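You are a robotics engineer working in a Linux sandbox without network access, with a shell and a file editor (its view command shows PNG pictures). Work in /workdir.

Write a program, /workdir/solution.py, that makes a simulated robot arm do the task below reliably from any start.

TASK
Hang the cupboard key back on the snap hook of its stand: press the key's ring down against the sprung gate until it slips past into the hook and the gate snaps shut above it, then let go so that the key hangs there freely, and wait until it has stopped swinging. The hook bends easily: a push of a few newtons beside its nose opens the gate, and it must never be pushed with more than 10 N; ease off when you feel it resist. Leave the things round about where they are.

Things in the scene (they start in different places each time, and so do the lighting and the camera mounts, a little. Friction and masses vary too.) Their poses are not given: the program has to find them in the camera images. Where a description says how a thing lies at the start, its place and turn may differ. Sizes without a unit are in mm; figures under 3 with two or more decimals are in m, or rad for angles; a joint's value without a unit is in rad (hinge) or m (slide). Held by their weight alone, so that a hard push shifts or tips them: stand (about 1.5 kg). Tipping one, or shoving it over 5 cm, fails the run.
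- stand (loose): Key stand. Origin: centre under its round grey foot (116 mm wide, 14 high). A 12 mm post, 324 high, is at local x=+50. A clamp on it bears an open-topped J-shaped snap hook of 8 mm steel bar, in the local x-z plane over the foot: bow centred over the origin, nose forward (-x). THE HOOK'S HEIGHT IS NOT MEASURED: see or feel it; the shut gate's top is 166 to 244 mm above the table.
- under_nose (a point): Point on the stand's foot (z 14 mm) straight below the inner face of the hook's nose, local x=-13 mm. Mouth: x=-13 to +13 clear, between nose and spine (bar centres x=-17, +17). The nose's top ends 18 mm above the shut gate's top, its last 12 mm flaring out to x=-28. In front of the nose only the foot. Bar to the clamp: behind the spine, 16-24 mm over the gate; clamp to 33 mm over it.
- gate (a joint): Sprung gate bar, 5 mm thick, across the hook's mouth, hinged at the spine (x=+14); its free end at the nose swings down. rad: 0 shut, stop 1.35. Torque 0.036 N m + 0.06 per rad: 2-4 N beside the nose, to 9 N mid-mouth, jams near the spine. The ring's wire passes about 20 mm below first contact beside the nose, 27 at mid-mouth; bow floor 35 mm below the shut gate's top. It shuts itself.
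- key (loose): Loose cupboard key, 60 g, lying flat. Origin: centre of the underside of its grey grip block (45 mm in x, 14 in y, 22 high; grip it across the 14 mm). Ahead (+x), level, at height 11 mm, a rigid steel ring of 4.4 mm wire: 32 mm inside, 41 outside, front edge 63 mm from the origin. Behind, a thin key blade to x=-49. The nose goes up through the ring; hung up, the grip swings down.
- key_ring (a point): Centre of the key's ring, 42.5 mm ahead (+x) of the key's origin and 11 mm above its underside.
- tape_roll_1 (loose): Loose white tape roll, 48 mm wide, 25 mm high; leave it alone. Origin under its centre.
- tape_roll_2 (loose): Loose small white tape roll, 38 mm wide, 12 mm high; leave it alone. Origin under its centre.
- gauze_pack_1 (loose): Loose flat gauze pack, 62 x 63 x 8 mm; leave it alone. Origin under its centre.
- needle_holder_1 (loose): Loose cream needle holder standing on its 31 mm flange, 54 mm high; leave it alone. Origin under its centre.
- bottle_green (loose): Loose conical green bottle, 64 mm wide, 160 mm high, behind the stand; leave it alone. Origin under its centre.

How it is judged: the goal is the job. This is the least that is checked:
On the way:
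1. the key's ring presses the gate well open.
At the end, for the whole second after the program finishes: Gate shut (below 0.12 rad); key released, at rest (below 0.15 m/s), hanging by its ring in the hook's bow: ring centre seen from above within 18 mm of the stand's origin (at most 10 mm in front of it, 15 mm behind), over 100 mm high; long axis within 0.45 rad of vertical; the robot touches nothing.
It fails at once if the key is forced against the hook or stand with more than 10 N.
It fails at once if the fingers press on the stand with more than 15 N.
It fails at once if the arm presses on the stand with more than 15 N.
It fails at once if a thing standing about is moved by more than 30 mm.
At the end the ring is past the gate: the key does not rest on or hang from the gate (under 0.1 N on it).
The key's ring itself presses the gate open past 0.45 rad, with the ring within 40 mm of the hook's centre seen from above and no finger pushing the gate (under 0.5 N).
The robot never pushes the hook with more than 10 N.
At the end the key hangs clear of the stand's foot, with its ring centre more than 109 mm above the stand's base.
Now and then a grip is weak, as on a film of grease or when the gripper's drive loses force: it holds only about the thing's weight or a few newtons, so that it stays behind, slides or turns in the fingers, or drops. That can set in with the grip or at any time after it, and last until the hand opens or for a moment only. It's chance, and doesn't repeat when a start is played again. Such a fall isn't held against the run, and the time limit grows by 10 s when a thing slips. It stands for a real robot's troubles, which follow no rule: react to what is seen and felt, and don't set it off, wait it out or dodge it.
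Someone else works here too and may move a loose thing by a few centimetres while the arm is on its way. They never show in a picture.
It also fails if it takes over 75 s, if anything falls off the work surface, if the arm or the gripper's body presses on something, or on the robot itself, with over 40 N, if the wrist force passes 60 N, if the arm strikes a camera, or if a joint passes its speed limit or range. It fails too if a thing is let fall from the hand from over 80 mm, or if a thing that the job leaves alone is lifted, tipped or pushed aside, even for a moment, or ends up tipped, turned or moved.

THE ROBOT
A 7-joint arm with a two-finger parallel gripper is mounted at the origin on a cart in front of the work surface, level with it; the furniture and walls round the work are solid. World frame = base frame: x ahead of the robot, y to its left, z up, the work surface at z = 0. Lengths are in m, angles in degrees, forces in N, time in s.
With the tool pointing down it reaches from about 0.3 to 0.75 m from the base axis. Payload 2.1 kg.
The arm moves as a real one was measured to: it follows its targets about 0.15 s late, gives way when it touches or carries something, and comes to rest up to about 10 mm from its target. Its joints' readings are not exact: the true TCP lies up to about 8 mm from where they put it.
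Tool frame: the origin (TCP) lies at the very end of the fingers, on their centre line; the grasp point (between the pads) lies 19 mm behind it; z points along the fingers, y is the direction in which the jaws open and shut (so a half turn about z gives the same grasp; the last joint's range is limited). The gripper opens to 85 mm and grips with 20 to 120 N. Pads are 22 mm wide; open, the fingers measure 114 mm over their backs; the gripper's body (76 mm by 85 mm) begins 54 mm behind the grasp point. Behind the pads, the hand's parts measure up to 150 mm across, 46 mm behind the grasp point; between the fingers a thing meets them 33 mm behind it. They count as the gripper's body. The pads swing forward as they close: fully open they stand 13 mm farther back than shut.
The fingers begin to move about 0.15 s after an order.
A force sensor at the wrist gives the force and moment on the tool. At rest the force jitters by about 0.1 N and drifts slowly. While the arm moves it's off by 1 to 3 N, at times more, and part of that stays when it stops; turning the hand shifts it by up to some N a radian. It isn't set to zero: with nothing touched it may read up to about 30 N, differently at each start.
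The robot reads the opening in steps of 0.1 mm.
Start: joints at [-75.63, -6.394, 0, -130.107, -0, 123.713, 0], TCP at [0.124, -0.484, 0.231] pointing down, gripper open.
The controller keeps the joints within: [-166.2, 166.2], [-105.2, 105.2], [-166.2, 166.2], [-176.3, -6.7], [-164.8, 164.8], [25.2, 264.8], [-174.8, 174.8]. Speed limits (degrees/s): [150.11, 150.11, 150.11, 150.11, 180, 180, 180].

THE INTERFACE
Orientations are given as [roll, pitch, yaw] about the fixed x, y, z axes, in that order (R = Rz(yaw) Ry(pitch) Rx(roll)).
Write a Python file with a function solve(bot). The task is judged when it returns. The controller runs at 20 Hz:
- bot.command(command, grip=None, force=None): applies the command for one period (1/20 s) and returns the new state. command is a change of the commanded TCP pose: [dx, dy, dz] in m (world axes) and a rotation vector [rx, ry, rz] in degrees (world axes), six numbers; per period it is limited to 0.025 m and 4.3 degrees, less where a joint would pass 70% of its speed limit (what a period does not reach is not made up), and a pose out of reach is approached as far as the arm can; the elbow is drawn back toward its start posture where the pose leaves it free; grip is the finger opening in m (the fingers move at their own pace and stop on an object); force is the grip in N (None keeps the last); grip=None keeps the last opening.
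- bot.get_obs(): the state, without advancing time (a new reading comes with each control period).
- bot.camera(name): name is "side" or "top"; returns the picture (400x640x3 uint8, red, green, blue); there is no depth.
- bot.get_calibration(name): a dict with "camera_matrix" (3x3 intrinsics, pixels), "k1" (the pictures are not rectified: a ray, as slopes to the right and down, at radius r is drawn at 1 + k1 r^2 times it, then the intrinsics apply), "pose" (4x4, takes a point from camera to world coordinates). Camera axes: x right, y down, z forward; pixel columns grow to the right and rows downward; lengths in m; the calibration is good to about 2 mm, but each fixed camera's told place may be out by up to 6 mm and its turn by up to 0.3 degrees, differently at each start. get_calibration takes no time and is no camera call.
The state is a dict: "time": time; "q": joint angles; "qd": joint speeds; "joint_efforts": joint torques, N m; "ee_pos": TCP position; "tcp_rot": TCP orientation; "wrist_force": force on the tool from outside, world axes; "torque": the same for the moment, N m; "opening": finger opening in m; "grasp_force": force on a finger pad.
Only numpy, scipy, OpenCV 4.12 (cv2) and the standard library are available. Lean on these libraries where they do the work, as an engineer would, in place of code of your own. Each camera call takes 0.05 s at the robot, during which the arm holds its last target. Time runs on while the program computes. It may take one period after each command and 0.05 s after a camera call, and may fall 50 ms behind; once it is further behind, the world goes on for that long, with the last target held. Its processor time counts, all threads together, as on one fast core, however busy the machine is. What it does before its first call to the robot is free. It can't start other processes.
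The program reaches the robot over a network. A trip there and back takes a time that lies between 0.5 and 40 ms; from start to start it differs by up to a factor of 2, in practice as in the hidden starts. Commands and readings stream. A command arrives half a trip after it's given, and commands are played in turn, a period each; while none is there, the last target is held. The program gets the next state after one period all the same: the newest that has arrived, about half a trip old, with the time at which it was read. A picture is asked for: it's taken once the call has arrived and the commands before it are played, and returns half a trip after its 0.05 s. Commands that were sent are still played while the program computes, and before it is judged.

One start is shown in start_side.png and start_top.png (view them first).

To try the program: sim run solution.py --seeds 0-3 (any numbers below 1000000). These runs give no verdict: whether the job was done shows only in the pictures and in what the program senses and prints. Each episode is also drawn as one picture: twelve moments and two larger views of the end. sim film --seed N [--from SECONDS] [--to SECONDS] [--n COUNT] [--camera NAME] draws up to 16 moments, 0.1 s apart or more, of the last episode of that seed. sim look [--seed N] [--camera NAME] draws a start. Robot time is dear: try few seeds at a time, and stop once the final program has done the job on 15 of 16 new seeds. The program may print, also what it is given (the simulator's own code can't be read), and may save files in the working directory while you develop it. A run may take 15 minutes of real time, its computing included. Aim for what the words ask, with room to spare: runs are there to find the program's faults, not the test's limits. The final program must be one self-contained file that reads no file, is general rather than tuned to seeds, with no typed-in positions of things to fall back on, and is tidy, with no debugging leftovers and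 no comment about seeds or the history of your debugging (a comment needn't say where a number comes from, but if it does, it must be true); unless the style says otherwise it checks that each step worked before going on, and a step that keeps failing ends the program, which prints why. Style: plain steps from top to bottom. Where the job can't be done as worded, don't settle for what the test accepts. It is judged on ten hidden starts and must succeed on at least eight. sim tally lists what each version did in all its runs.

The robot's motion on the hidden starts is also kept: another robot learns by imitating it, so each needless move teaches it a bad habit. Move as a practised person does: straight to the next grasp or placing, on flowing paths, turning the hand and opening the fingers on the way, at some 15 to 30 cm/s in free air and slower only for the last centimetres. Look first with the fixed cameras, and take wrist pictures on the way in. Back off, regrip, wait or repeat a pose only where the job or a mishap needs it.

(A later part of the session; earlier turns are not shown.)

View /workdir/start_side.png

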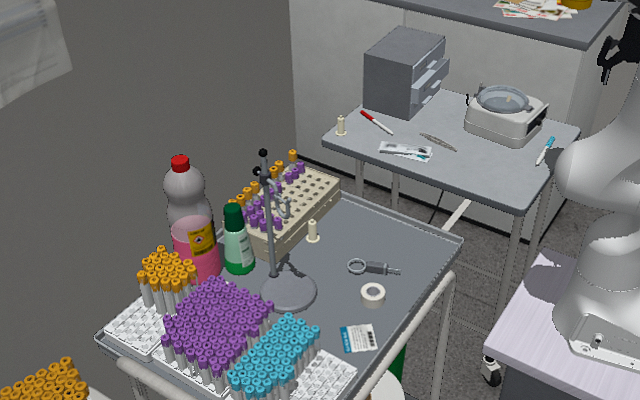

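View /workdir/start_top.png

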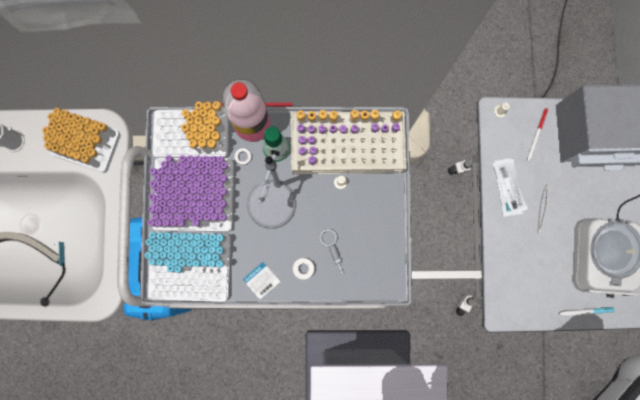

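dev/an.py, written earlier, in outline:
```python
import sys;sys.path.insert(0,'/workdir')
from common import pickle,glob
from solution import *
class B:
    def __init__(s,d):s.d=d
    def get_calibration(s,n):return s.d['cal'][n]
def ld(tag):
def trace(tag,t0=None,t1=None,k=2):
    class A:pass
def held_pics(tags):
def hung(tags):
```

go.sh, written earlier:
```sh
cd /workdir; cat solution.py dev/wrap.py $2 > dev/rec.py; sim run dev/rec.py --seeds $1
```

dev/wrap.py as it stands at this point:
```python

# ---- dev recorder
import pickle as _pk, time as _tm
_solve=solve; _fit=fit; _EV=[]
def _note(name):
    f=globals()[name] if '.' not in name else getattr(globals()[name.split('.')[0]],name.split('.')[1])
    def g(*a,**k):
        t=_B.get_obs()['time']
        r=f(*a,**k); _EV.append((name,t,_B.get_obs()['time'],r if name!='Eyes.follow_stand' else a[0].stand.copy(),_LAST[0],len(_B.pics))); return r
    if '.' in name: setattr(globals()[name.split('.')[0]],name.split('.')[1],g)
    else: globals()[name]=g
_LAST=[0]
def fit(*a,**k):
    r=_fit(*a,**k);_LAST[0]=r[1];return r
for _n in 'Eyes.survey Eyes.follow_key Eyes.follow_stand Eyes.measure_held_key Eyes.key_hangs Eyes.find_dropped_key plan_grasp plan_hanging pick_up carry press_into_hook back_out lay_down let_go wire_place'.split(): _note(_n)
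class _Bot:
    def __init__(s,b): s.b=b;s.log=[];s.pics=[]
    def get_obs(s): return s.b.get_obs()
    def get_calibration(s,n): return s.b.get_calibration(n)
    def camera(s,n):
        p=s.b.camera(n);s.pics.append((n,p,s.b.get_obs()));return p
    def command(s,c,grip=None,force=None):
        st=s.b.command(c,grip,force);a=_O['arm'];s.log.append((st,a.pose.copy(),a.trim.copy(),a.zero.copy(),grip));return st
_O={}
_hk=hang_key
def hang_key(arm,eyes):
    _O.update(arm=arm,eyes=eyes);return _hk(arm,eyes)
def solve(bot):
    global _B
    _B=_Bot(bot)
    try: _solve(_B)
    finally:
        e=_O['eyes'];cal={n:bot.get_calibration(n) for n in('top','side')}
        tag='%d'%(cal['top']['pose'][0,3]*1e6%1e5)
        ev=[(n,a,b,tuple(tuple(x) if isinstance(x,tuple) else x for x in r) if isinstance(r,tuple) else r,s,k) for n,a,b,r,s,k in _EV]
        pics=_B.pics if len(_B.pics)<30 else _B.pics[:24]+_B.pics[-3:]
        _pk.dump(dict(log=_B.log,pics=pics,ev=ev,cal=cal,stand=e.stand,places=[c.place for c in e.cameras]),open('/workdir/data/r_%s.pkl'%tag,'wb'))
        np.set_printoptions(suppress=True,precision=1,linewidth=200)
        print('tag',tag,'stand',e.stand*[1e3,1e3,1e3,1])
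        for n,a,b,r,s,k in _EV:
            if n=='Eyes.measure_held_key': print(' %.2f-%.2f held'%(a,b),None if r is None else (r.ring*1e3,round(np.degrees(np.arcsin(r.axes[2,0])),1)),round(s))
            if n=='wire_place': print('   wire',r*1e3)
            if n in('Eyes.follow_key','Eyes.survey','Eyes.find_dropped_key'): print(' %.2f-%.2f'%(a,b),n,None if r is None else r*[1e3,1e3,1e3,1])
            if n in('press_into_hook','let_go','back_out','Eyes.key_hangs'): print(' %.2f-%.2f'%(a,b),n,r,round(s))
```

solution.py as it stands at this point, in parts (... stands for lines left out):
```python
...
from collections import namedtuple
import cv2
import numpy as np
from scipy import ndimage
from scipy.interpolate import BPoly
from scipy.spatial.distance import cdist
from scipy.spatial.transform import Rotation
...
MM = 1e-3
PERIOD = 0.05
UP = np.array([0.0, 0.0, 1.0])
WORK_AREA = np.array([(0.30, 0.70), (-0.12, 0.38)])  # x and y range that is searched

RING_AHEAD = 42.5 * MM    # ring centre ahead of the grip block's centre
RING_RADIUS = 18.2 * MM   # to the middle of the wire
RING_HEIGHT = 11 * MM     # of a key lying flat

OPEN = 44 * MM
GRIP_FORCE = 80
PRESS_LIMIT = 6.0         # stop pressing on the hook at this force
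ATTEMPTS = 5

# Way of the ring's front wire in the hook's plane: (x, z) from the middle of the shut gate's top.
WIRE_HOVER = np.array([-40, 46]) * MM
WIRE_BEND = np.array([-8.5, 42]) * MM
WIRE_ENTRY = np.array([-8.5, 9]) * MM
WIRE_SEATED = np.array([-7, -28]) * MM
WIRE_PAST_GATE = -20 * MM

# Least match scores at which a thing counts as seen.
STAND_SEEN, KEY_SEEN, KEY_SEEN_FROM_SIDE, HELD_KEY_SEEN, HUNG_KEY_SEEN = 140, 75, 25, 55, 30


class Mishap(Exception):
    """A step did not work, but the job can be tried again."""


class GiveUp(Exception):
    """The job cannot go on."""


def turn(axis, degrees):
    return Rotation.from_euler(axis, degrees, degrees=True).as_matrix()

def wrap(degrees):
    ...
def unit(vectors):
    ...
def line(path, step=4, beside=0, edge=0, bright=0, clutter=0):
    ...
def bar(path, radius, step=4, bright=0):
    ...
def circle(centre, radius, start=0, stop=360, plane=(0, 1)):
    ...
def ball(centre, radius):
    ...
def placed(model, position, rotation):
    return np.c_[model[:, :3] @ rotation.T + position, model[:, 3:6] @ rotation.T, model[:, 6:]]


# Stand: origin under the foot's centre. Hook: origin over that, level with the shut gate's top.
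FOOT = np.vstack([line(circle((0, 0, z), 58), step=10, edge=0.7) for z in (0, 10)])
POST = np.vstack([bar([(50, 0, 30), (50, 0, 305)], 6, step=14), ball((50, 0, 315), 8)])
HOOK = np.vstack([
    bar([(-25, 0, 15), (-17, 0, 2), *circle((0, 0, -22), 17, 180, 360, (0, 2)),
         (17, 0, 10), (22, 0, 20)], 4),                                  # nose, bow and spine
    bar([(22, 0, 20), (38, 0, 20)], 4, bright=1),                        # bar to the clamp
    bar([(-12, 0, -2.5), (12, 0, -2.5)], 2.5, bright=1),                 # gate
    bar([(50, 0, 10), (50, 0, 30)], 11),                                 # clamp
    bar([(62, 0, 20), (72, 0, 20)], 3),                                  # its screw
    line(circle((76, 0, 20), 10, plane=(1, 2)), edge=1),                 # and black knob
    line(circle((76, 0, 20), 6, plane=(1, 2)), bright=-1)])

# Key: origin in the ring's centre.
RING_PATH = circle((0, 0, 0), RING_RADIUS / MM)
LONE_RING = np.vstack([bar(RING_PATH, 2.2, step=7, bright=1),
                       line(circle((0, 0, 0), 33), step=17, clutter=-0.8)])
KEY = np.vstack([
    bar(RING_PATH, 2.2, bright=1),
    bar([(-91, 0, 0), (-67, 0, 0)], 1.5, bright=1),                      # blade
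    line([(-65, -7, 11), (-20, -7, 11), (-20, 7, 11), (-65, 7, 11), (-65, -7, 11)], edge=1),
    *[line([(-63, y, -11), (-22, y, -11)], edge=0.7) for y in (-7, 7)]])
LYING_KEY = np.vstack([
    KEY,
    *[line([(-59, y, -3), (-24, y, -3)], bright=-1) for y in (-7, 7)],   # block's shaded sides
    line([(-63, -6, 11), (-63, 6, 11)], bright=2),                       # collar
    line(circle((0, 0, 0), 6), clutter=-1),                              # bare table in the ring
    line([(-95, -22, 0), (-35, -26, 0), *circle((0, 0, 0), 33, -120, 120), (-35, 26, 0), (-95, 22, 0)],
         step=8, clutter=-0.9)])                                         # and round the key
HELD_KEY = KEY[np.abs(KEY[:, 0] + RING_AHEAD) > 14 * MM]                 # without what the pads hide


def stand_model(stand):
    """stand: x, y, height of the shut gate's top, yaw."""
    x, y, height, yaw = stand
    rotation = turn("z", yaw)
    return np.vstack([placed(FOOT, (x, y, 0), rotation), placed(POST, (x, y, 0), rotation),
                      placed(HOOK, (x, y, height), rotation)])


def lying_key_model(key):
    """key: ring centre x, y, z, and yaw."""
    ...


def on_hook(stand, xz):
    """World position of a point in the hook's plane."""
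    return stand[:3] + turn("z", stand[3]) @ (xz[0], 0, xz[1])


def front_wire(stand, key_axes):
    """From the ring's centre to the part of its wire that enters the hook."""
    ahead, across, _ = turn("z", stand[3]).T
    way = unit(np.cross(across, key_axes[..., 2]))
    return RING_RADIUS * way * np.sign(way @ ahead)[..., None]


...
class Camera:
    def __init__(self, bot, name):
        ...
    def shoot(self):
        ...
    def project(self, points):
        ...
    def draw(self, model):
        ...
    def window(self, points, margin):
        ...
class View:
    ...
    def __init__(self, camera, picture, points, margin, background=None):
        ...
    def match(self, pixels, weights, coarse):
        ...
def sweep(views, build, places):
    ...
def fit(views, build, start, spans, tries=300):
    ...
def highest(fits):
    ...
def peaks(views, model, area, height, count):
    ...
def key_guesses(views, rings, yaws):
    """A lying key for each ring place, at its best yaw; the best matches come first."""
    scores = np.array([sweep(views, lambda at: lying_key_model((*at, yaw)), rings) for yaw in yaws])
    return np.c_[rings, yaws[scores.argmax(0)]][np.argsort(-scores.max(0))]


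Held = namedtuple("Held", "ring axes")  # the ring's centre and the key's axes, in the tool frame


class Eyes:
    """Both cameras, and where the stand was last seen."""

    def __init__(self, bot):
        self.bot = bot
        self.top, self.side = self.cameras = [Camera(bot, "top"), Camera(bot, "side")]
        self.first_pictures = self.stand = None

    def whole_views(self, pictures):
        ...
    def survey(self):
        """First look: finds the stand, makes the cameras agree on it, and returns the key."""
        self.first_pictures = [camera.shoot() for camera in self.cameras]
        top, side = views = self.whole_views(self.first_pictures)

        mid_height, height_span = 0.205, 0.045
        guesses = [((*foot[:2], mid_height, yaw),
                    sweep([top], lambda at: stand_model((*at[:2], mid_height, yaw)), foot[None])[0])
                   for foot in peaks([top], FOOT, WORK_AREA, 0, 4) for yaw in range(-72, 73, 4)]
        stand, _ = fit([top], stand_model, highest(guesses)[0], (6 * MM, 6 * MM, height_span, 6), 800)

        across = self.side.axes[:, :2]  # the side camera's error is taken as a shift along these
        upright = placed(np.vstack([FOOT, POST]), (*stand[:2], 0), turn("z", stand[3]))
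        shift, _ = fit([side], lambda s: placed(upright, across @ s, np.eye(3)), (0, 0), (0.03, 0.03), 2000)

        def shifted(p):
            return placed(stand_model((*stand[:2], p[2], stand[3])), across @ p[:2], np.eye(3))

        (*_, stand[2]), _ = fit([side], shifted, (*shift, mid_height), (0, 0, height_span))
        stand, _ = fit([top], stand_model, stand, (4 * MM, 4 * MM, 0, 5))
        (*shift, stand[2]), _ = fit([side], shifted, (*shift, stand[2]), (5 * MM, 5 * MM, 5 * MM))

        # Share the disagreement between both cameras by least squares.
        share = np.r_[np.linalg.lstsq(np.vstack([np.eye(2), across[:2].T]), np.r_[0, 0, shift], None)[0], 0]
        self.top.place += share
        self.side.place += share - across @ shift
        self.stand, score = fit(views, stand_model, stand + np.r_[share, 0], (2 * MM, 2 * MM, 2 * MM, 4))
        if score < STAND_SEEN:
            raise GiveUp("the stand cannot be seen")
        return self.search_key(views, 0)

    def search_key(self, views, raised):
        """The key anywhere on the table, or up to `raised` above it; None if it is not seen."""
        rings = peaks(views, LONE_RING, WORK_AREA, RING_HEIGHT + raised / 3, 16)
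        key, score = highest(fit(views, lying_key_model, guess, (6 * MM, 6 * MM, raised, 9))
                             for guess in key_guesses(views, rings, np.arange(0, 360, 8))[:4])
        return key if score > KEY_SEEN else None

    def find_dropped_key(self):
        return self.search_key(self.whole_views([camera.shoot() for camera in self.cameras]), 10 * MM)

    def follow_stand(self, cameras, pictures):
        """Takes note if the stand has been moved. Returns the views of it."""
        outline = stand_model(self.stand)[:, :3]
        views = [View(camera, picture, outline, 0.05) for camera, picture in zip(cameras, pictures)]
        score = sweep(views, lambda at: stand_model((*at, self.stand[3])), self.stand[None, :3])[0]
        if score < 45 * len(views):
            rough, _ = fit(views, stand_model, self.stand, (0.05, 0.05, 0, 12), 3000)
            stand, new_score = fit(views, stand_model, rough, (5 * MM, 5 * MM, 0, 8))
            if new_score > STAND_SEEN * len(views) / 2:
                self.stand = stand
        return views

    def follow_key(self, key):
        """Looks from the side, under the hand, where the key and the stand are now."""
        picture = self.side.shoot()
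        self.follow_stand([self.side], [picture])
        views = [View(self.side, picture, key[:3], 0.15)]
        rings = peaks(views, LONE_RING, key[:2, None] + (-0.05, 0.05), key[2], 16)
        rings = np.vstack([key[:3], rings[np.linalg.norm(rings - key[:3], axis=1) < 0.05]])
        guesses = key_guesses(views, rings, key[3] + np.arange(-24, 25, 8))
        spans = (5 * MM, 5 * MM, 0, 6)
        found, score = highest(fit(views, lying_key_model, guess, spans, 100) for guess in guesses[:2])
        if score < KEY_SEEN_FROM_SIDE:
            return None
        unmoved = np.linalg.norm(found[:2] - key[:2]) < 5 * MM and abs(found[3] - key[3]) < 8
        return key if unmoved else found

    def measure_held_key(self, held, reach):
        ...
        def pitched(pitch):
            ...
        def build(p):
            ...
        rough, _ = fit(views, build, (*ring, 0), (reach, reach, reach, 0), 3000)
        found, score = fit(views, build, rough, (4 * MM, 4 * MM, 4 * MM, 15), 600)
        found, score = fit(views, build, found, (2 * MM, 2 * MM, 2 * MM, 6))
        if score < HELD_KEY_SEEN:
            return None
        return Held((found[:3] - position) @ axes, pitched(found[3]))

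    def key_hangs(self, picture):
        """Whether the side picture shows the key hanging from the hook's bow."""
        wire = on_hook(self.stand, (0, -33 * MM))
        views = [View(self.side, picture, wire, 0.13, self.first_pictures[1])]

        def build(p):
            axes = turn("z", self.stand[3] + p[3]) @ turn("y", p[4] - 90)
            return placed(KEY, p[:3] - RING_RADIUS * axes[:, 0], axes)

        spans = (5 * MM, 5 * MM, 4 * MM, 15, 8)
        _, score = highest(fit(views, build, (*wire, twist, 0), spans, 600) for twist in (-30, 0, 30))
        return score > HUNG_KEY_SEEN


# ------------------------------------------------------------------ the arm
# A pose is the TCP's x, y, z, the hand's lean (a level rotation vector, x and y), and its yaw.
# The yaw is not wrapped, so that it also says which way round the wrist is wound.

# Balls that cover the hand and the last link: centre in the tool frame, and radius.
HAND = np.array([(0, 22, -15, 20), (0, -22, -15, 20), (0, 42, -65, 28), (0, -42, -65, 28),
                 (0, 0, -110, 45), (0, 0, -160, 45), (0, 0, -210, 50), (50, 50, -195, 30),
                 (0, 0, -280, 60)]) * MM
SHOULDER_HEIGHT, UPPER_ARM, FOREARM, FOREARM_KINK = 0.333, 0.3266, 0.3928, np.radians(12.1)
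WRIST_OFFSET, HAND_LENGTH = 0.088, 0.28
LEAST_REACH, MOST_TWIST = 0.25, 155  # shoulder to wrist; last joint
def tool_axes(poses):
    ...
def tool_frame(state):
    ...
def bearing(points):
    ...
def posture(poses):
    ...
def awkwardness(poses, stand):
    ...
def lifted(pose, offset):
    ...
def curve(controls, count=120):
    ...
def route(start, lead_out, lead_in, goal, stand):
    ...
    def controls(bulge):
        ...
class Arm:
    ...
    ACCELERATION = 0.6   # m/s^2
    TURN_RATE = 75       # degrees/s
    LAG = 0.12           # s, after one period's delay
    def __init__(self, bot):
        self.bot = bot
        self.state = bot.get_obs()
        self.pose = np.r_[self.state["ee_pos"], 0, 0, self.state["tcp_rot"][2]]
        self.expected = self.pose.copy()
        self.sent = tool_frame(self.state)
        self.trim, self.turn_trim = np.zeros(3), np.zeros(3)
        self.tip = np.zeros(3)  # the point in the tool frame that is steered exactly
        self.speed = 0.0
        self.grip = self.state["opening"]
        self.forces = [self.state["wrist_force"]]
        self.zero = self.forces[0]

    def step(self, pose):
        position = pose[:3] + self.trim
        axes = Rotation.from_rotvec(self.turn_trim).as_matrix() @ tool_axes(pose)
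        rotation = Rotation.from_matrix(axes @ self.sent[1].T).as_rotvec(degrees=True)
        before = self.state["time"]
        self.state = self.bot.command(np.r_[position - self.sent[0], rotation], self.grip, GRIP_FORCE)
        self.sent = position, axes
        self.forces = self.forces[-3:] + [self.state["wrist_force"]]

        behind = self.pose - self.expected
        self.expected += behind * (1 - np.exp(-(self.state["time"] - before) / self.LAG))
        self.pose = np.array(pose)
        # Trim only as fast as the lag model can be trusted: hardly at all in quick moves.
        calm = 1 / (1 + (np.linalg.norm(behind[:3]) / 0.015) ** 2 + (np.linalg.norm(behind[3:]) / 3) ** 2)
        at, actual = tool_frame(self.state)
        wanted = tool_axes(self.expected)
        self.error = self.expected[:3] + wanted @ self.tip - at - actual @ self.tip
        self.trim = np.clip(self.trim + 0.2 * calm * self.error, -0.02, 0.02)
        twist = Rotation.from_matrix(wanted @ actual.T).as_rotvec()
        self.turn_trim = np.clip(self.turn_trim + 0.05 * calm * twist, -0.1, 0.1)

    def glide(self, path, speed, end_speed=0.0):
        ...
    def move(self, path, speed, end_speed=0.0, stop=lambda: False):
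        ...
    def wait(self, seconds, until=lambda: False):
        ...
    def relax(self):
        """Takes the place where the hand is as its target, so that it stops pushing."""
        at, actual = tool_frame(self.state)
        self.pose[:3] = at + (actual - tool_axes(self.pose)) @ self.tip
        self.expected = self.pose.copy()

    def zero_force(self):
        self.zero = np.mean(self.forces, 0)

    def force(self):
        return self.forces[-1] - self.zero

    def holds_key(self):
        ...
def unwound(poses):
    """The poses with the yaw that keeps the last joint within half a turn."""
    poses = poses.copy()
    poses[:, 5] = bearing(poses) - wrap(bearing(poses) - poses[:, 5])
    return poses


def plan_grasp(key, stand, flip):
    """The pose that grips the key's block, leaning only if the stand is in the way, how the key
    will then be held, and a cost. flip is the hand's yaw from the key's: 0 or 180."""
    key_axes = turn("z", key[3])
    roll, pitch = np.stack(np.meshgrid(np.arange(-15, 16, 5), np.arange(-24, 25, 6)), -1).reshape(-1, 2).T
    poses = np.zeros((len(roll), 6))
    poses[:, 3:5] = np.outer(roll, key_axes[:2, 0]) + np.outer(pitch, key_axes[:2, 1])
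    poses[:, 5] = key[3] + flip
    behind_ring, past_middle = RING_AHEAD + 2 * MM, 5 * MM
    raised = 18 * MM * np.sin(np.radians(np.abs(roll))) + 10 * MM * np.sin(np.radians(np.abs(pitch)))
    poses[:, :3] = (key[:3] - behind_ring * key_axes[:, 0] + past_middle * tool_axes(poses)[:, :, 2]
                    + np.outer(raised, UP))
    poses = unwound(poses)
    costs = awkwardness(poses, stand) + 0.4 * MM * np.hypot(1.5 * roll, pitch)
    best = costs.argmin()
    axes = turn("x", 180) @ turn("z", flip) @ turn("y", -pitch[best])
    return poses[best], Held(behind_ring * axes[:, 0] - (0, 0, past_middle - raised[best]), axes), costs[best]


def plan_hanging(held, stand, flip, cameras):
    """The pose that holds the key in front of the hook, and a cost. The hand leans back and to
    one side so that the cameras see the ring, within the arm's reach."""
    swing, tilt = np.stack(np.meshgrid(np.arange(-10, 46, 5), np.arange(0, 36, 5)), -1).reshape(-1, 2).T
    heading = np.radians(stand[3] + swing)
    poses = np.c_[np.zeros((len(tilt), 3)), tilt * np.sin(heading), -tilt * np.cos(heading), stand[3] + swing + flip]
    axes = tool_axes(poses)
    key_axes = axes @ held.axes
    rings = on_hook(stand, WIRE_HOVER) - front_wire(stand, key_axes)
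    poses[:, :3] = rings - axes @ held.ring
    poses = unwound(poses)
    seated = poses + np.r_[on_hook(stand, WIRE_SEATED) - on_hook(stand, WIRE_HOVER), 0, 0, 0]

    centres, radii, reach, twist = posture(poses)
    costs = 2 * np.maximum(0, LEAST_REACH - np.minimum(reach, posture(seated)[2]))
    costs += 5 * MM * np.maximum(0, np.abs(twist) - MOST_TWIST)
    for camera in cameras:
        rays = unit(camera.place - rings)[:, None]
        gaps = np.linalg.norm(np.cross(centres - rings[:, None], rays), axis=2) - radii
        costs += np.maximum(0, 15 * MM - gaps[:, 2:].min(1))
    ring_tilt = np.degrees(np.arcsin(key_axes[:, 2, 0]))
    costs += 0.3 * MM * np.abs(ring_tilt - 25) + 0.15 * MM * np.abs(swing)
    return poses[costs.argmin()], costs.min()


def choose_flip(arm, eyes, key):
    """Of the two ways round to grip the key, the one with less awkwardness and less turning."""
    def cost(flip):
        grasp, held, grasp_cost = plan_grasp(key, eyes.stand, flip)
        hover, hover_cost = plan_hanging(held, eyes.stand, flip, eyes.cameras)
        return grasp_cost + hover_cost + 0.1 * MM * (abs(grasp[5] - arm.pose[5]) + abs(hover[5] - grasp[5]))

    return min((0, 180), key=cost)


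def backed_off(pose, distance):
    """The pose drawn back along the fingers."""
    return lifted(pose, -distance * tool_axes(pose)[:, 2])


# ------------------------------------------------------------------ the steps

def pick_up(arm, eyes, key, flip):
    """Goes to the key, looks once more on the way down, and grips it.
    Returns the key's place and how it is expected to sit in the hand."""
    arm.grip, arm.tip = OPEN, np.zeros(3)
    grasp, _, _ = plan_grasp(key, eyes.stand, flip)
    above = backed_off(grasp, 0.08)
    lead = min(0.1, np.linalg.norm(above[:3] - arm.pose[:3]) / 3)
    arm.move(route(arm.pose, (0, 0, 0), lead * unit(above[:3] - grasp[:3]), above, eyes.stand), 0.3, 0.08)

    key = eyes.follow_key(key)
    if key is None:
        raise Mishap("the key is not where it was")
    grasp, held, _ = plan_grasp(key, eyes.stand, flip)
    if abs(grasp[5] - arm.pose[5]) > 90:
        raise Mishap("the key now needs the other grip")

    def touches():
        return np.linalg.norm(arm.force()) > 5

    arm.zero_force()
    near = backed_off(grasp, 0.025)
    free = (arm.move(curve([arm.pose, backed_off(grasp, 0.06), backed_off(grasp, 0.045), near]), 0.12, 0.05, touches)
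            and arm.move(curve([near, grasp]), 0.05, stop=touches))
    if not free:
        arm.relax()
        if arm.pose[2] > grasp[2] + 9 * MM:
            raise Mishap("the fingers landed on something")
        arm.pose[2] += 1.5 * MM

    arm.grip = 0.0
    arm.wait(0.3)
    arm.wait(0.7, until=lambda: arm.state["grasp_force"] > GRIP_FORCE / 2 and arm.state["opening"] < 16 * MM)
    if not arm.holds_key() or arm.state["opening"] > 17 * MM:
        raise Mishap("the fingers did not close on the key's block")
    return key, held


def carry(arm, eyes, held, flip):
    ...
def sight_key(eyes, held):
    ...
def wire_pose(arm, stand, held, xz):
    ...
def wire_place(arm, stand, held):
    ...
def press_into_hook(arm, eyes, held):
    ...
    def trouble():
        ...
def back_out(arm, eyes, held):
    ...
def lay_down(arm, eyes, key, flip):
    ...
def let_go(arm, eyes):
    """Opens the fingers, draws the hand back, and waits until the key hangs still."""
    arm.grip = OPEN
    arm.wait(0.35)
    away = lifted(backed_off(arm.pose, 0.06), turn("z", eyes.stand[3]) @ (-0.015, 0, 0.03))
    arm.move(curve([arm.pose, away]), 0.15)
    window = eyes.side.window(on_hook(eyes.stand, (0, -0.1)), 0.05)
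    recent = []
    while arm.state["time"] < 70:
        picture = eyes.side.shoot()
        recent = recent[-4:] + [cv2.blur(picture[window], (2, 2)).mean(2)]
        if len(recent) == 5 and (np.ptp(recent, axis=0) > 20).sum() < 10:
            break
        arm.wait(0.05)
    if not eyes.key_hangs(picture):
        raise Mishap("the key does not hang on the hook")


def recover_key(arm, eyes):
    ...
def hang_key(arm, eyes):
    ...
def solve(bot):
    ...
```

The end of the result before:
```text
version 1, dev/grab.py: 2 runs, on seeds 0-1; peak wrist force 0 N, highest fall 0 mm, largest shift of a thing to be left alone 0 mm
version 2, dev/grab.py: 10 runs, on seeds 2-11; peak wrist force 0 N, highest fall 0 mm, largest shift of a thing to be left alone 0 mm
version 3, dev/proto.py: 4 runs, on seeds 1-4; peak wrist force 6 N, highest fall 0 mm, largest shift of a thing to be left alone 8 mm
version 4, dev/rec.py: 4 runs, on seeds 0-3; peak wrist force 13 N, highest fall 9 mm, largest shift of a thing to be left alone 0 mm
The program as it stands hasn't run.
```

```bash
cd /workdir; python3 - <<'E'
s=open('solution.py').read()
def rep(a,b):
    global s
    assert s.count(a)==1,(s.count(a),a); s=s.replace(a,b)
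def between(a,b,new):
    global s
    i=s.index(a);j=s.index(b,i) if b else len(s);s=s[:i]+new+s[j:]
rep('''PRESS_LIMIT = 6.0         # stop pressing on the hook at this force
''','''GATE_FELT = 1.4           # upward force that tells the ring has met the gate
PRESS_LIMIT = 5.5         # stop pressing on the hook at this force
''')
rep('''WIRE_BEND = np.array([-8.5, 42]) * MM
WIRE_ENTRY = np.array([-8.5, 9]) * MM
WIRE_SEATED = np.array([-7, -28]) * MM
WIRE_PAST_GATE = -20 * MM
''','''WIRE_BEND = np.array([-8.5, 42]) * MM
WIRE_ENTRY = np.array([-8.5, 14]) * MM
WIRE_SEATED = np.array([-7, -28]) * MM
WIRE_PAST_GATE = -20 * MM
PRESS_DEPTH = 30 * MM     # below the first touch on the gate
''')
rep('''class GiveUp(Exception):''','''class KeyLost(Mishap):
    """The key has to be searched for."""


class GiveUp(Exception):''')
rep('''HELD_KEY = KEY[np.abs(KEY[:, 0] + RING_AHEAD) > 14 * MM]                 # without what the pads hide
''','''HELD_KEY = KEY[np.abs(KEY[:, 0] + RING_AHEAD) > 14 * MM]                 # without what the pads hide
HUNG_KEY = np.vstack([
    bar(RING_PATH, 2.2),
    bar([(-91, 0, 0), (-67, 0, 0)], 4),                                  # blade, seen from its flat side
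    bar([(-63, 0, 0), (-24, 0, 0)], 11, step=2),
    *[line([(-60, 0, 0), (-26, 0, 0)], beside=side, bright=-1.5) for side in (-8, 8)]])
''')
rep('''        self.first_pictures = self.stand = None
''','''        self.first_pictures = self.first_side_view = self.stand = self.key = None
''')
rep('"""Both cameras, and where the stand was last seen."""','"""Both cameras, and where the stand and the lying key were last seen."""')
rep('''"""First look: finds the stand, makes the cameras agree on it, and returns the key."""''','''"""First look: finds the stand, makes the cameras agree on it, and finds the key."""''')
rep('''        top, side = views = self.whole_views(self.first_pictures)
''','''        top, side = views = self.whole_views(self.first_pictures)
        self.first_side_view = side
''')
rep("        return self.search_key(views, 0)\n","        self.search_key(views, 0)\n")
between("    def search_key(","    def follow_stand",'''    def search_key(self, views, raised):
        """Finds the key anywhere on the table, or up to `raised` above it."""
        rings = peaks(views, LONE_RING, WORK_AREA, RING_HEIGHT + raised / 3, 16)
        self.key, score = highest(fit(views, lying_key_model, guess, (6 * MM, 6 * MM, raised, 9))
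                                  for guess in key_guesses(views, rings, np.arange(0, 360, 8))[:4])
        if score < KEY_SEEN:
            raise GiveUp("the key cannot be seen on the table")
        self.key[2] = max(self.key[2], RING_HEIGHT)

    def find_lost_key(self):
        pictures = [camera.shoot() for camera in self.cameras]
        self.follow_stand(self.cameras, pictures)
        self.search_key(self.whole_views(pictures), 10 * MM)

''')
between("    def follow_key(","    def key_hangs",'''    def follow_key(self):
        """Looks from the side, under the hand, whether the key or the stand has been moved."""
        picture, key = self.side.shoot(), self.key
        self.follow_stand([self.side], [picture])
        view = View(self.side, picture, key[:3], 0.15)
        rings = peaks([view], LONE_RING, key[:2, None] + (-0.05, 0.05), key[2], 16)
        now, at_first = (sweep([v], lambda at: placed(LONE_RING, at, np.eye(3)), rings)
                         for v in (view, self.first_side_view))
        away = np.linalg.norm(rings - key[:3], axis=1)
        new = now > 1.5 * at_first  # something round that was there all along is not the key
        rings = np.vstack([key[:3], rings[(away < 0.01) | (new & (away < 0.055))]])
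        guesses = key_guesses([view], rings, key[3] + np.arange(-24, 25, 8))
        found, score = highest(fit([view], lying_key_model, guess, (5 * MM, 5 * MM, 0, 6), 100)
                               for guess in guesses[:2])
        if score < KEY_SEEN_FROM_SIDE:
            raise KeyLost("the key is not where it was")
        if np.linalg.norm(found[:2] - key[:2]) > 5 * MM or abs(found[3] - key[3]) > 8:
            self.key = found

    def measure_held_key(self, held, reach):
        """How the key sits in the hand, if it is within `reach` of what is expected and has at
        most pitched between the pads; otherwise None. The same pictures measure the stand."""
        pictures, places = [], [self.bot.get_obs()["ee_pos"]]
        for camera in self.cameras:
            pictures.append(camera.shoot())
            places.append(self.bot.get_obs()["ee_pos"])
        stand_views = self.follow_stand(self.cameras, pictures)
        self.stand, _ = fit(stand_views, stand_model, self.stand, (2 * MM, 2 * MM, 0, 2), 100)

        position, axes = places[1], tool_frame(self.bot.get_obs())[1]
        block = position + axes @ (held.ring - RING_AHEAD * held.axes[:, 0])
        views = []
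        for i, camera in enumerate(self.cameras):
            view = View(camera, pictures[i], block, 0.1, self.first_pictures[i])
            creep = (places[i] + places[i + 1]) / 2 - position  # the hand may not be quite at rest
            view.corner = view.corner - np.subtract(*camera.project(np.array([block + creep, block]))[0])
            views.append(view)

        def pitched(pitch):
            return axes @ held.axes @ turn("y", pitch)

        def build(p):
            return placed(HELD_KEY, p[:3], pitched(p[3]))

        steps = np.arange(-reach, reach + MM, 4 * MM)
        offsets = np.stack(np.meshgrid(steps, steps, steps[np.abs(steps) < 14 * MM]), -1).reshape(-1, 3)
        guesses = []
        for pitch in range(-60, 61, 15):
            rings = block + RING_AHEAD * pitched(pitch)[:, 0] + offsets
            scores = sweep(views, lambda at: build((*at, pitch)), rings)
            guesses.append(((*rings[scores.argmax()], pitch), scores.max()))
        unturned = guesses[len(guesses) // 2][0]
        found, score = fit(views, build, unturned, (4 * MM, 4 * MM, 4 * MM, 0))
        other, other_score = fit(views, build, highest(guesses)[0], (4 * MM, 4 * MM, 4 * MM, 10))
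        if other_score > 1.1 * score:
            found, score = other, other_score
        if score < HELD_KEY_SEEN:
            return None
        return Held((found[:3] - position) @ axes, axes.T @ pitched(found[3]))

''')
rep("return placed(KEY, p[:3] - RING_RADIUS","return placed(HUNG_KEY, p[:3] - RING_RADIUS")
# arm
rep('''        self.trim, self.turn_trim = np.zeros(3), np.zeros(3)
''','''        self.trim, self.nudge, self.turn_trim = np.zeros((3, 3))
''')
rep("position = pose[:3] + self.trim\n","position = pose[:3] + self.trim + self.nudge\n")
rep('''        self.error = self.expected[:3] + wanted @ self.tip - at - actual @ self.tip
        self.trim = np.clip(self.trim + 0.2 * calm * self.error, -0.02, 0.02)
''','''        error = self.expected[:3] + wanted @ self.tip - at - actual @ self.tip
        self.trim = np.clip(self.trim + 0.2 * calm * error, -0.02, 0.02)
        self.nudge = np.clip(0.9 * np.sqrt(calm) * error, -0.012, 0.012)
''')
rep('''        self.expected = self.pose.copy()

    def zero_force''','''        self.expected = self.pose.copy()
        self.nudge = np.zeros(3)
        self.speed = 0.0

    def rest(self):
        """Lets a period pass without moving or trimming."""
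        self.state = self.bot.command(np.zeros(6))

    def zero_force''')
rep("        return self.forces[-1] - self.zero\n","        return np.mean(self.forces[-2:], 0) - self.zero\n")
rep("RING_AHEAD + 2 * MM, 5 * MM","RING_AHEAD + 2 * MM, 3.5 * MM")
rep("def choose_flip(arm, eyes, key):","def choose_flip(arm, eyes):")
rep("plan_grasp(key, eyes.stand, flip)\n        hover, hover_cost","plan_grasp(eyes.key, eyes.stand, flip)\n        hover, hover_cost")
between("def pick_up(",None,'''def pick_up(arm, eyes, flip):
    """Goes to the key, looks once more on the way down, and grips it.
    Returns how it is expected to sit in the hand."""
    arm.grip, arm.tip = OPEN, np.zeros(3)
    grasp, _, _ = plan_grasp(eyes.key, eyes.stand, flip)
    above = backed_off(grasp, 0.08)
    lead_in = unit(above[:3] - grasp[:3]) * min(0.1, np.linalg.norm(above[:2] - arm.pose[:2]) / 3)
    arm.move(route(arm.pose, (0, 0, 0), lead_in, above, eyes.stand), 0.3, 0.08)

    eyes.follow_key()
    grasp, held, _ = plan_grasp(eyes.key, eyes.stand, flip)
    if abs(grasp[5] - arm.pose[5]) > 90:
        raise Mishap("the key has been turned past the wrist's range")

    def touches():
        return np.linalg.norm(arm.force()) > 5

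    arm.zero_force()
    near = backed_off(grasp, 0.025)
    swoop = curve([arm.pose, backed_off(grasp, 0.06), backed_off(grasp, 0.045), near])
    if not (arm.move(swoop, 0.12, 0.05, touches) and arm.move(curve([near, grasp]), 0.05, stop=touches)):
        arm.relax()
        if arm.pose[2] > grasp[2] + 9 * MM:
            raise Mishap("the fingers landed on something")
        arm.pose[2] += 1.5 * MM

    arm.grip = 0.0
    arm.wait(0.3)
    arm.wait(0.7, until=lambda: arm.state["grasp_force"] > GRIP_FORCE / 2 and arm.state["opening"] < 16 * MM)
    if not arm.holds_key() or arm.state["opening"] > 17 * MM:
        raise Mishap("the fingers did not close on the key's block")
    return held


def carry(arm, eyes, held, flip):
    """Brings the ring in front of the hook. Returns how the key is seen to sit in the hand."""
    hover, _ = plan_hanging(held, eyes.stand, flip, eyes.cameras)
    arm.tip = held.ring
    lead_out = backed_off(arm.pose, 0.12)[:3] - arm.pose[:3]
    path = route(arm.pose, lead_out, before_hook(eyes.stand), hover, eyes.stand)
    if not arm.move(path, 0.25, stop=lambda: not arm.holds_key()):
        if np.linalg.norm(arm.state["ee_pos"] - path[0, :3]) < 0.06:
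            raise Mishap("the key stayed behind")
        raise KeyLost("the key dropped out of the fingers")
    arm.wait(0.15)
    seen = eyes.measure_held_key(held, 24 * MM)
    if seen is None or not -10 < ring_tilt(tool_axes(arm.pose) @ seen.axes) < 48:
        raise Mishap("the key has turned in the fingers")
    return seen


def wire_pose(arm, stand, held, xz):
    """The pose, turned as now, that puts the ring's front wire at a point of the hook's plane."""
    axes = tool_axes(arm.pose)
    return np.r_[on_hook(stand, xz) - front_wire(stand, axes @ held.axes) - axes @ held.ring, arm.pose[3:]]


def wire_place(arm, stand, held):
    """Where the ring's front wire is now, in the hook's frame."""
    position, axes = tool_frame(arm.state)
    wire = position + axes @ held.ring + front_wire(stand, axes @ held.axes)
    return (wire - stand[:3]) @ turn("z", stand[3])


def press_into_hook(arm, eyes, held):
    """Leads the ring over the nose and presses it down past the gate, giving way sideways and
    easing off if the hook resists."""
    stand, arm.tip = eyes.stand, held.ring
    arm.zero_force()
    deepest = WIRE_SEATED - (0, 6 * MM)
    bend, entry, bottom = (wire_pose(arm, stand, held, xz) for xz in (WIRE_BEND, WIRE_ENTRY, deepest))
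    if arm.move(curve([arm.pose, bend, entry]), 0.06, 0.03, stop=lambda: np.linalg.norm(arm.force()) > 3.5):
        given_way, gate_height, stop_at = np.zeros(3), None, WIRE_SEATED[1]
        for pose in arm.glide(curve([entry, bottom]), 0.03):
            sideways = arm.force() * (1, 1, 0)
            given_way += 0.3 * MM * sideways * (1 - 2.5 / max(2.5, np.linalg.norm(sideways)))
            arm.step(lifted(pose, given_way))
            if gate_height is None and arm.force()[2] > GATE_FELT:
                gate_height = wire_place(arm, stand, held)[2]
                stop_at = min(gate_height - PRESS_DEPTH, WIRE_PAST_GATE - 4 * MM)
            if deepest[1] + pose[2] - bottom[2] < stop_at or hook_resists(arm) or not arm.holds_key():
                break
        arm.wait(0.2 * (not hook_resists(arm)), until=lambda: hook_resists(arm))
    arm.speed = 0.0
    if np.linalg.norm(arm.force()) > 3:
        arm.relax()
        arm.trim += 0.7 * MM * arm.force()
        arm.wait(0.1)


def hook_resists(arm):
    return np.linalg.norm(arm.force()) > PRESS_LIMIT


def back_out(arm, eyes, held):
    """Lifts the ring straight off the hook. Returns False, with the ring put back down,
    if the shut gate holds it."""
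    low = arm.pose.copy()
    clear = low.copy()
    clear[2] = wire_pose(arm, eyes.stand, held, WIRE_HOVER)[2] + 5 * MM
    if arm.move(curve([low, clear]), 0.04, stop=lambda: arm.force()[2] < -3):
        return True
    arm.relax()
    arm.move(curve([arm.pose, low]), 0.04, stop=lambda: arm.force()[2] > 3)
    arm.relax()
    return False


def hook_on(arm, eyes, held):
    """Presses the ring into the hook, and makes sure that it has passed the gate."""
    for _ in range(2):
        press_into_hook(arm, eyes, held)
        if not arm.holds_key():
            return  # whether it fell into the hook shows once the hand is away
        seen = eyes.measure_held_key(held, 12 * MM)
        if seen is not None:
            x, y, z = wire_place(arm, eyes.stand, seen)
            if abs(x) < 15 * MM and abs(y) < 14 * MM and z < WIRE_PAST_GATE:
                return
        if not back_out(arm, eyes, seen or held):
            return
        if seen is None or seen.axes[:, 0] @ held.axes[:, 0] < np.cos(np.radians(12)):
            raise Mishap("the key gave way in the fingers")
        arm.wait(0.15)
        held = eyes.measure_held_key(seen, 12 * MM) or seen
    raise Mishap("the ring does not pass the gate")


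def let_go(arm, eyes):
    """Opens the fingers, draws the hand back, and waits until the key hangs still."""
    arm.grip = OPEN
    arm.wait(0.35)
    away = lifted(backed_off(arm.pose, 0.06), turn("z", eyes.stand[3]) @ (-0.015, 0, 0.03))
    arm.move(curve([arm.pose, away]), 0.15)
    window = eyes.side.window(on_hook(eyes.stand, (0, -0.1)), 0.05)
    recent, deadline = [], arm.state["time"] + 25
    while len(recent) < 5 or (np.ptp(recent, axis=0) > 20).sum() >= 10:
        if arm.state["time"] > deadline:
            raise GiveUp("the key does not stop swinging")
        picture = eyes.side.shoot()
        recent = recent[-4:] + [cv2.blur(picture[window], (2, 2)).mean(2)]
        arm.rest()
    if not eyes.key_hangs(picture):
        raise KeyLost("the key does not hang in the hook's bow")


def put_down(arm, eyes, flip):
    """Opens the hand; a badly held key is first laid back where it was picked up."""
    arm.tip = np.zeros(3)
    if arm.grip == 0 and arm.holds_key() and arm.pose[2] > 0.08:
        grasp, _, _ = plan_grasp(eyes.key, eyes.stand, flip)
        above = backed_off(grasp, 0.075)
        arm.move(route(arm.pose, before_hook(eyes.stand), 0.05 * UP, above, eyes.stand), 0.25, 0.06)
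        if not arm.holds_key():
            raise KeyLost("the key dropped out of the fingers")
        arm.zero_force()
        arm.move(curve([above, grasp]), 0.06, stop=lambda: arm.force()[2] > 4)
        arm.relax()
    if arm.grip == 0:
        arm.grip = OPEN
        arm.wait(0.35)


def look_for_key(arm, eyes):
    """Moves the hand out of the cameras' way, toward where it came from, and finds the key."""
    arm.grip, arm.tip = OPEN, np.zeros(3)
    aside = np.array([0.38, -0.2, 0.2, 0, 0, 0])
    aside[5] = bearing(aside) + np.clip(arm.pose[5] - bearing(arm.pose), -120, 120)
    lead_out = backed_off(arm.pose, 0.06)[:3] - arm.pose[:3]
    arm.move(route(arm.pose, lead_out, (0, 0, 0), aside, eyes.stand), 0.3)
    eyes.find_lost_key()


def hang_key(arm, eyes):
    eyes.survey()
    for _ in range(ATTEMPTS):
        flip = choose_flip(arm, eyes)
        try:
            held = pick_up(arm, eyes, flip)
            held = carry(arm, eyes, held, flip)
            hook_on(arm, eyes, held)
            let_go(arm, eyes)
            return
        except Mishap as mishap:
            print(f"{arm.state['time']:.1f} s: {mishap}")
            if isinstance(mishap, KeyLost) or not put_down(arm, eyes, flip):
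                look_for_key(arm, eyes)
    raise GiveUp(f"no success in {ATTEMPTS} attempts")


def solve(bot):
    try:
        hang_key(Arm(bot), Eyes(bot))
        print("The key hangs still on the hook.")
    except GiveUp as reason:
        print(f"Stopped: {reason}.")
''')
rep('''    """Opens the hand; a badly held key is first laid back where it was picked up."""
    arm.tip = np.zeros(3)
    if arm.grip == 0 and arm.holds_key() and arm.pose[2] > 0.08:
''','''    """Opens the hand; a badly held key is first laid back where it was picked up.
    Returns False if it drops on the way."""
    arm.tip = np.zeros(3)
    if arm.pose[2] > 0.12 or (arm.grip == 0 and arm.holds_key() and arm.pose[2] > 0.06):
''')
rep('''    if arm.pose[2] > 0.12 or (arm.grip == 0 and arm.holds_key() and arm.pose[2] > 0.06):
''','''    if arm.grip == 0 and arm.holds_key() and arm.pose[2] > 0.06:
''')
rep('''        arm.move(route(arm.pose, before_hook(eyes.stand), 0.05 * UP, above, eyes.stand), 0.25, 0.06)
        if not arm.holds_key():
            raise KeyLost("the key dropped out of the fingers")
''','''        path = route(arm.pose, before_hook(eyes.stand), 0.05 * UP, above, eyes.stand)
        if not arm.move(path, 0.25, 0.06, stop=lambda: not arm.holds_key()):
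            return False
''')
rep('''        arm.grip = OPEN
        arm.wait(0.35)


def look_for''','''        arm.grip = OPEN
        arm.wait(0.35)
    return True


def look_for''')
rep('''    seen = eyes.measure_held_key(held, 24 * MM)
''','''    seen = eyes.measure_held_key(held, 24 * MM)
    if not arm.holds_key():
        raise KeyLost("the key dropped out of the fingers")
''')
rep('''def front_wire(''','''def before_hook(stand):
    """The way, from a place near the nose, that leads away from the hook."""
    return turn("z", stand[3]) @ (-0.04, 0, 0.01)


def ring_tilt(key_axes):
    """By how much the key's ring end points above level."""
    return np.degrees(np.arcsin(key_axes[..., 2, 0]))


def front_wire(''')
rep('''    ring_tilt = np.degrees(np.arcsin(key_axes[:, 2, 0]))
    costs += 0.3 * MM * np.abs(ring_tilt - 25)''','''    costs += 0.3 * MM * np.abs(ring_tilt(key_axes) - 25)''')
open('solution.py','w').write(s)

w=open('dev/wrap.py').read()
w=w.replace("Eyes.find_dropped_key","Eyes.find_lost_key").replace("lay_down","put_down hook_on look_for_key").replace("r if name!='Eyes.follow_stand' else a[0].stand.copy()","a[0].stand.copy() if name=='Eyes.follow_stand' else a[0].key.copy() if name in('Eyes.survey','Eyes.follow_key','Eyes.find_lost_key') else r")
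w=w.replace("n,None if r is None else r*[1e3,1e3,1e3,1])","n,r*[1e3,1e3,1e3,1],round(s))").replace("_LAST=[0]","_LAST=[0]\n_hi=highest\ndef highest(f):\n    r=_hi(f)\n    if len(r[0])>3 and isinstance(r[0],np.ndarray): _LAST[0]=r[1]\n    return r")
open('dev/wrap.py','w').write(w)
E
cd dev; cat > t10.py <<'E'
from an import *
import solution as S,time,sys
L=[]
_f=S.fit
def f(*a,**k):
    r=_f(*a,**k);L.append(r[1]);return r
S.fit=f
class Bt:
    def __init__(s,p):s.p=p;s.i=0
    def camera(s,n):s.i+=1;return s.p[s.i-1][1]
    def get_obs(s):return s.p[max(s.i-1,0)][2]
for tag in sys.argv[1:]:
    d,e=ld(tag);H=[x for x in d['ev'] if x[0]=='Eyes.measure_held_key'];g=[x for x in d['ev'] if x[0]=='plan_grasp'][3];h=Held(*g[3][1])
    def run(k,h,reach):
        e.bot=e.top.bot=e.side.bot=Bt(d['pics'][k-2:k]);t=time.time();r=e.measure_held_key(h,reach)
        return None if r is None else (r.ring*1e3,round(np.degrees(np.arcsin(r.axes[2,0])))),np.round(L[-2:]),round(time.time()-t,2)
    for x in H[:2]: print(tag,run(x[5],h,.024))
    for p in(-35,35,80):
        ax=h.axes@turn('y',p);print('   turned',p,run(H[0][5],Held(h.ring+RING_AHEAD*(ax-h.axes)[:,0],ax),.024))
    print('   null',run(H[0][5],Held(h.ring+[0,0,.05],h.axes),.024))
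    e.key_hangs(d['pics'][-1][1]);a=max(L[-3:]);e.key_hangs(d['pics'][H[0][5]-1][1]);b=max(L[-3:]);e.stand[2]-=.033;e.key_hangs(d['pics'][-1][1]);print('   hung',a,'empty',b,'on gate',max(L[-3:]))
E
OMP_NUM_THREADS=1 python3 t10.py 66149 65925 52197 67448
```

```text
66149 ((array([-37.8,   8.1, -10.9]), -6), array([79., 82.], dtype=float32), 0.27)
66149 ((array([-36.4,   5.2,  -4.6]), -6), array([102., 107.], dtype=float32), 0.24)
   turned -35 ((array([-36.4,   7.5,  -4.9]), -10), array([31., 83.], dtype=float32), 0.24)
   turned 35 ((array([-37.9,   8.1, -10.4]), -4), array([60., 82.], dtype=float32), 0.2)
   turned 80 ((array([-36.6,   7.7,  -6.9]), 15), array([53., 76.], dtype=float32), 0.21)
   null ((array([-18.6,   2. ,  50.4]), 19), array([59., 69.], dtype=float32), 0.21)
   hung 63.891716 empty 6.138013 on gate 39.03603
65925 ((array([-30.4,   2.4,  -9. ]), 0), array([ 96., 100.], dtype=float32), 0.2)
65925 ((array([-30.6,   2.7, -10.3]), 0), array([91., 99.], dtype=float32), 0.21)
   turned -35 ((array([-30.3,   2.4,  -8.5]), 5), array([ 47., 100.], dtype=float32), 0.2)
   turned 35 ((array([-30.3,   2.4,  -8.5]), 5), array([ 52., 100.], dtype=float32), 0.21)
   turned 80 ((array([-30.3,   2.4,  -8.5]), 5), array([ 40., 100.], dtype=float32), 0.21)
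   null (None, array([25., 49.], dtype=float32), 0.29)
   hung 63.431843 empty 14.323277 on gate 40.795944
52197 ((array([43.5, -4.1, -5.5]), 0), array([111., 117.], dtype=float32), 0.24)
52197 ((array([44. , -3.3, -5. ]), 5), array([80., 89.], dtype=float32), 0.15)
   turned -35 ((array([43. , -4.6, -6. ]), -4), array([ 43., 112.], dtype=float32), 0.16)
   turned 35 ((array([43.4, -4.3, -5.8]), 2), array([ 65., 117.], dtype=float32), 0.16)
   turned 80 ((array([43.4, -2.8, -3.8]), 7), array([51., 92.], dtype=float32), 0.16)
   null ((array([29. , -7.9, 31.3]), 0), array([58., 55.], dtype=float32), 0.16)
   hung 71.36097 empty 42.876503 on gate 50.930527
67448 ((array([43.3,  5.8, -9. ]), 0), array([ 93., 100.], dtype=float32), 0.19)
67448 ((array([43.8,  6. , -9.1]), 0), array([104., 103.], dtype=float32), 0.19)
   turned -35 ((array([42.8,  5.6, -9.1]), 3), array([ 47., 101.], dtype=float32), 0.2)
   turned 35 ((array([43.8,  7.1, -7.3]), 3), array([ 66., 101.], dtype=float32), 0.2)
   turned 80 ((array([42.6,  6.4, -7.4]), 8), array([42., 88.], dtype=float32), 0.2)
   null (None, array([49., 54.], dtype=float32), 0.2)
   hung 71.115364 empty 20.085495 on gate 50.54585
```

```bash
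cd /workdir; python3 - <<'E'
s=open('solution.py').read()
i=s.index("    def key_hangs");j=s.index("# ------------------------------------------------------------------ the arm")
s=s[:i]+'''    def key_hangs(self, picture):
        """Whether the side picture shows the key hanging from the hook's bow, not from its gate."""
        views = [View(self.side, picture, on_hook(self.stand, (0, -0.06)), 0.1, self.first_pictures[1])]

        def build(p):
            axes = turn("z", self.stand[3] + p[3]) @ turn("y", p[4] - 90)
            return placed(HUNG_KEY, p[:3] - RING_RADIUS * axes[:, 0], axes)

        def score(wire):
            return max(fit(views, build, (*on_hook(self.stand, wire), twist, 0),
                           (5 * MM, 5 * MM, 4 * MM, 15, 8), 600)[1] for twist in (-30, 0, 30))

        return score((0, -33 * MM)) > max(HUNG_KEY_SEEN, score((-5 * MM, 2 * MM)))


'''+s[j:]
s=s.replace("140, 75, 25, 55, 30","140, 75, 25, 62, 35")
open('solution.py','w').write(s)
E
bash dev/go.sh 4-11 | grep -v "drawn"
```

```text
seed 4: ran (25.3 s, 0.73 s of it while the program computed)
  peaks (forces smoothed over 0.04 s; joint_speed as a share of its limit): {'wrist_N': 19.05, 'joint_speed': 0.45}
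  printed:
    5.7 s: the key stayed behind
    The key hangs still on the hook.
    tag 68115 stand [523.2 262.6 173.1  13.5]
     0.00-0.61 Eyes.survey [516.   42.5  11.  314.2] 137
     3.46-3.58 Eyes.follow_key [516.   42.5  11.  314.2] 64
     6.48-6.57 Eyes.follow_key [513.7  51.7  11.  313.1] 67
     9.97-10.21 held (array([41. , -1.7, -3.9]), np.float64(0.0)) 118
       wire [-11.1   1.9  -1.2]
     10.21-12.91 press_into_hook None 118
     12.91-13.11 held (array([41.4, -2.7, -4.4]), np.float64(-0.0)) 94
       wire [ -5.4   3.4 -31.6]
     23.93-23.93 Eyes.key_hangs True 11
     13.11-23.93 let_go None 11
seed 5: ran (25.33 s, 0.69 s of it while the program computed)
  peaks (forces smoothed over 0.04 s; joint_speed as a share of its limit): {'wrist_N': 9.13, 'joint_speed': 0.49}
  printed:
    The key hangs still on the hook.
    tag 42535 stand [514.9 216.3 169.9  -9.7]
     0.00-0.62 Eyes.survey [504.8  90.2  11.    7.9] 129
     3.42-3.55 Eyes.follow_key [504.8  90.2  11.    7.9] 45
     6.80-7.07 held (array([33.7,  2.4, -3.4]), np.float64(-0.0)) 103
       wire [-6.6 -3.4  0.7]
     7.07-9.72 press_into_hook None 103
     9.72-9.88 held (array([33.8,  2.6, -2.6]), np.float64(-0.0)) 88
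       wire [ -1.8   0.5 -30.9]
     23.98-24.02 Eyes.key_hangs True 31
     9.88-24.02 let_go None 31
seed 6: ran (24.97 s, 0.78 s of it while the program computed)
  peaks (forces smoothed over 0.04 s; joint_speed as a share of its limit): {'wrist_N': 7.84, 'joint_speed': 0.39}
  printed:
    The key hangs still on the hook.
    tag 50315 stand [492.  170.5 242.7  -6.7]
     0.00-0.70 Eyes.survey [470.1  -1.9  11.   -0.8] 137
     3.20-3.34 Eyes.follow_key [470.1  -1.9  11.   -0.8] 70
     6.84-7.11 held (array([34.4,  0.8, -1.7]), np.float64(0.0)) 126
       wire [-8.2  0.2  2.4]
     7.11-9.66 press_into_hook None 126
     9.66-9.82 held (array([34.4,  1.8, -1.9]), np.float64(0.0)) 96
       wire [ -5.7   0.3 -29.6]
     23.60-23.60 Eyes.key_hangs True 31
     9.82-23.60 let_go None 31
seed 7: ran (24.35 s, 1.12 s of it while the program computed)
  peaks (forces smoothed over 0.04 s; joint_speed as a share of its limit): {'wrist_N': 22.77, 'joint_speed': 0.4}
  printed:
    The key hangs still on the hook.
    tag 67245 stand [471.7 147.8 188.7 -12.9]
     0.00-1.04 Eyes.survey [466.3  18.   11.  163. ] 123
     3.74-3.88 Eyes.follow_key [466.3  18.   11.  163. ] 59
     8.88-9.18 held (array([-49.4,  -0.9,   5. ]), np.float64(5.1)) 108
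       wire [-11.1  -3.9  -3. ]
     9.18-11.68 press_into_hook None 108
     11.68-11.85 held (array([-50.2,  -0.6,   2.9]), np.float64(5.1)) 92
       wire [ -5.5  -1.8 -31.1]
     22.97-22.97 Eyes.key_hangs True 30
     11.85-22.97 let_go None 30
seed 8: ran (22.12 s, 0.69 s of it while the program computed)
  peaks (forces smoothed over 0.04 s; joint_speed as a share of its limit): {'wrist_N': 9.67, 'joint_speed': 0.37}; upsets: ['key was moved 16 mm at 2.9 s']
  printed:
    The key hangs still on the hook.
    tag 41406 stand [500.8 254.4 234.2  13.2]
     0.00-0.65 Eyes.survey [501.7  30.2  11.  325. ] 159
     3.40-3.48 Eyes.follow_key [510.2  42.7  11.  324.2] 63
     7.03-7.29 held (array([39.3,  5.8, -4. ]), np.float64(-0.0)) 139
       wire [-8.7  0.5  1.7]
     7.29-9.89 press_into_hook None 139
     9.89-10.10 held (array([38.9,  6.6, -3.5]), np.float64(0.0)) 114
       wire [ -5.7  -1.  -31.2]
     20.75-20.75 Eyes.key_hangs True 18
     10.10-20.75 let_go None 18
seed 9: ran (23.11 s, 0.96 s of it while the program computed)
  peaks (forces smoothed over 0.04 s; joint_speed as a share of its limit): {'wrist_N': 3.48, 'joint_speed': 0.36}; upsets: ['key was moved 22 mm at 3.2 s']
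  printed:
    The key hangs still on the hook.
    tag 40136 stand [531.8 231.5 205.4  -1.3]
     0.00-0.88 Eyes.survey [504.9 107.9  11.   29. ] 140
     3.73-3.88 Eyes.follow_key [485.2  97.2  11.   29.1] 47
     7.28-7.53 held (array([41. , -3.4, -6.2]), np.float64(0.0)) 114
       wire [-9.1  0.7  5. ]
     7.53-10.08 press_into_hook None 114
     10.08-10.24 held (array([40.6, -3.9, -2.9]), np.float64(0.0)) 101
       wire [ -4.2   0.5 -30.2]
     21.75-21.75 Eyes.key_hangs True 28
     10.24-21.75 let_go None 28
seed 10: ran (23.74 s, 0.77 s of it while the program computed)
  peaks (forces smoothed over 0.04 s; joint_speed as a share of its limit): {'wrist_N': 13.12, 'joint_speed': 0.45}
  printed:
    The key hangs still on the hook.
    tag 55146 stand [490.3 263.2 169.   12.6]
     0.00-0.67 Eyes.survey [451.8  87.   11.  120.1] 132
     3.42-3.55 Eyes.follow_key [451.8  87.   11.  120.1] 65
     9.25-9.53 held (array([-36.7,   2.4,   1.3]), np.float64(-0.0)) 111
       wire [-8.4 -2.3  0.1]
     9.53-12.12 press_into_hook None 111
     12.12-12.35 held (array([-36.9,   3. ,   0.8]), np.float64(-0.0)) 104
       wire [ -6.4   3.2 -30.3]
     22.37-22.37 Eyes.key_hangs True 22
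     12.35-22.37 let_go None 22
seed 11: ran (25.57 s, 0.74 s of it while the program computed)
  peaks (forces smoothed over 0.04 s; joint_speed as a share of its limit): {'wrist_N': 12.57, 'joint_speed': 0.4}
  printed:
    The key hangs still on the hook.
    tag 43453 stand [445.  179.6 177.1 -21.9]
     0.00-0.68 Eyes.survey [456.7  39.3  11.  225.6] 140
     3.48-3.58 Eyes.follow_key [456.7  39.3  11.  225.6] 73
     7.97-8.32 held (array([37.7,  0.4, -5.2]), np.float64(-6.0)) 121
       wire [-5.8  2.4  9.4]
     8.32-10.72 press_into_hook None 121
     10.72-10.92 held (array([37.4,  0.5, -1.6]), np.float64(-1.6)) 95
       wire [ -4.2  -0.7 -29.7]
     24.19-24.19 Eyes.key_hangs True 34
     10.92-24.19 let_go None 34
8 run
```

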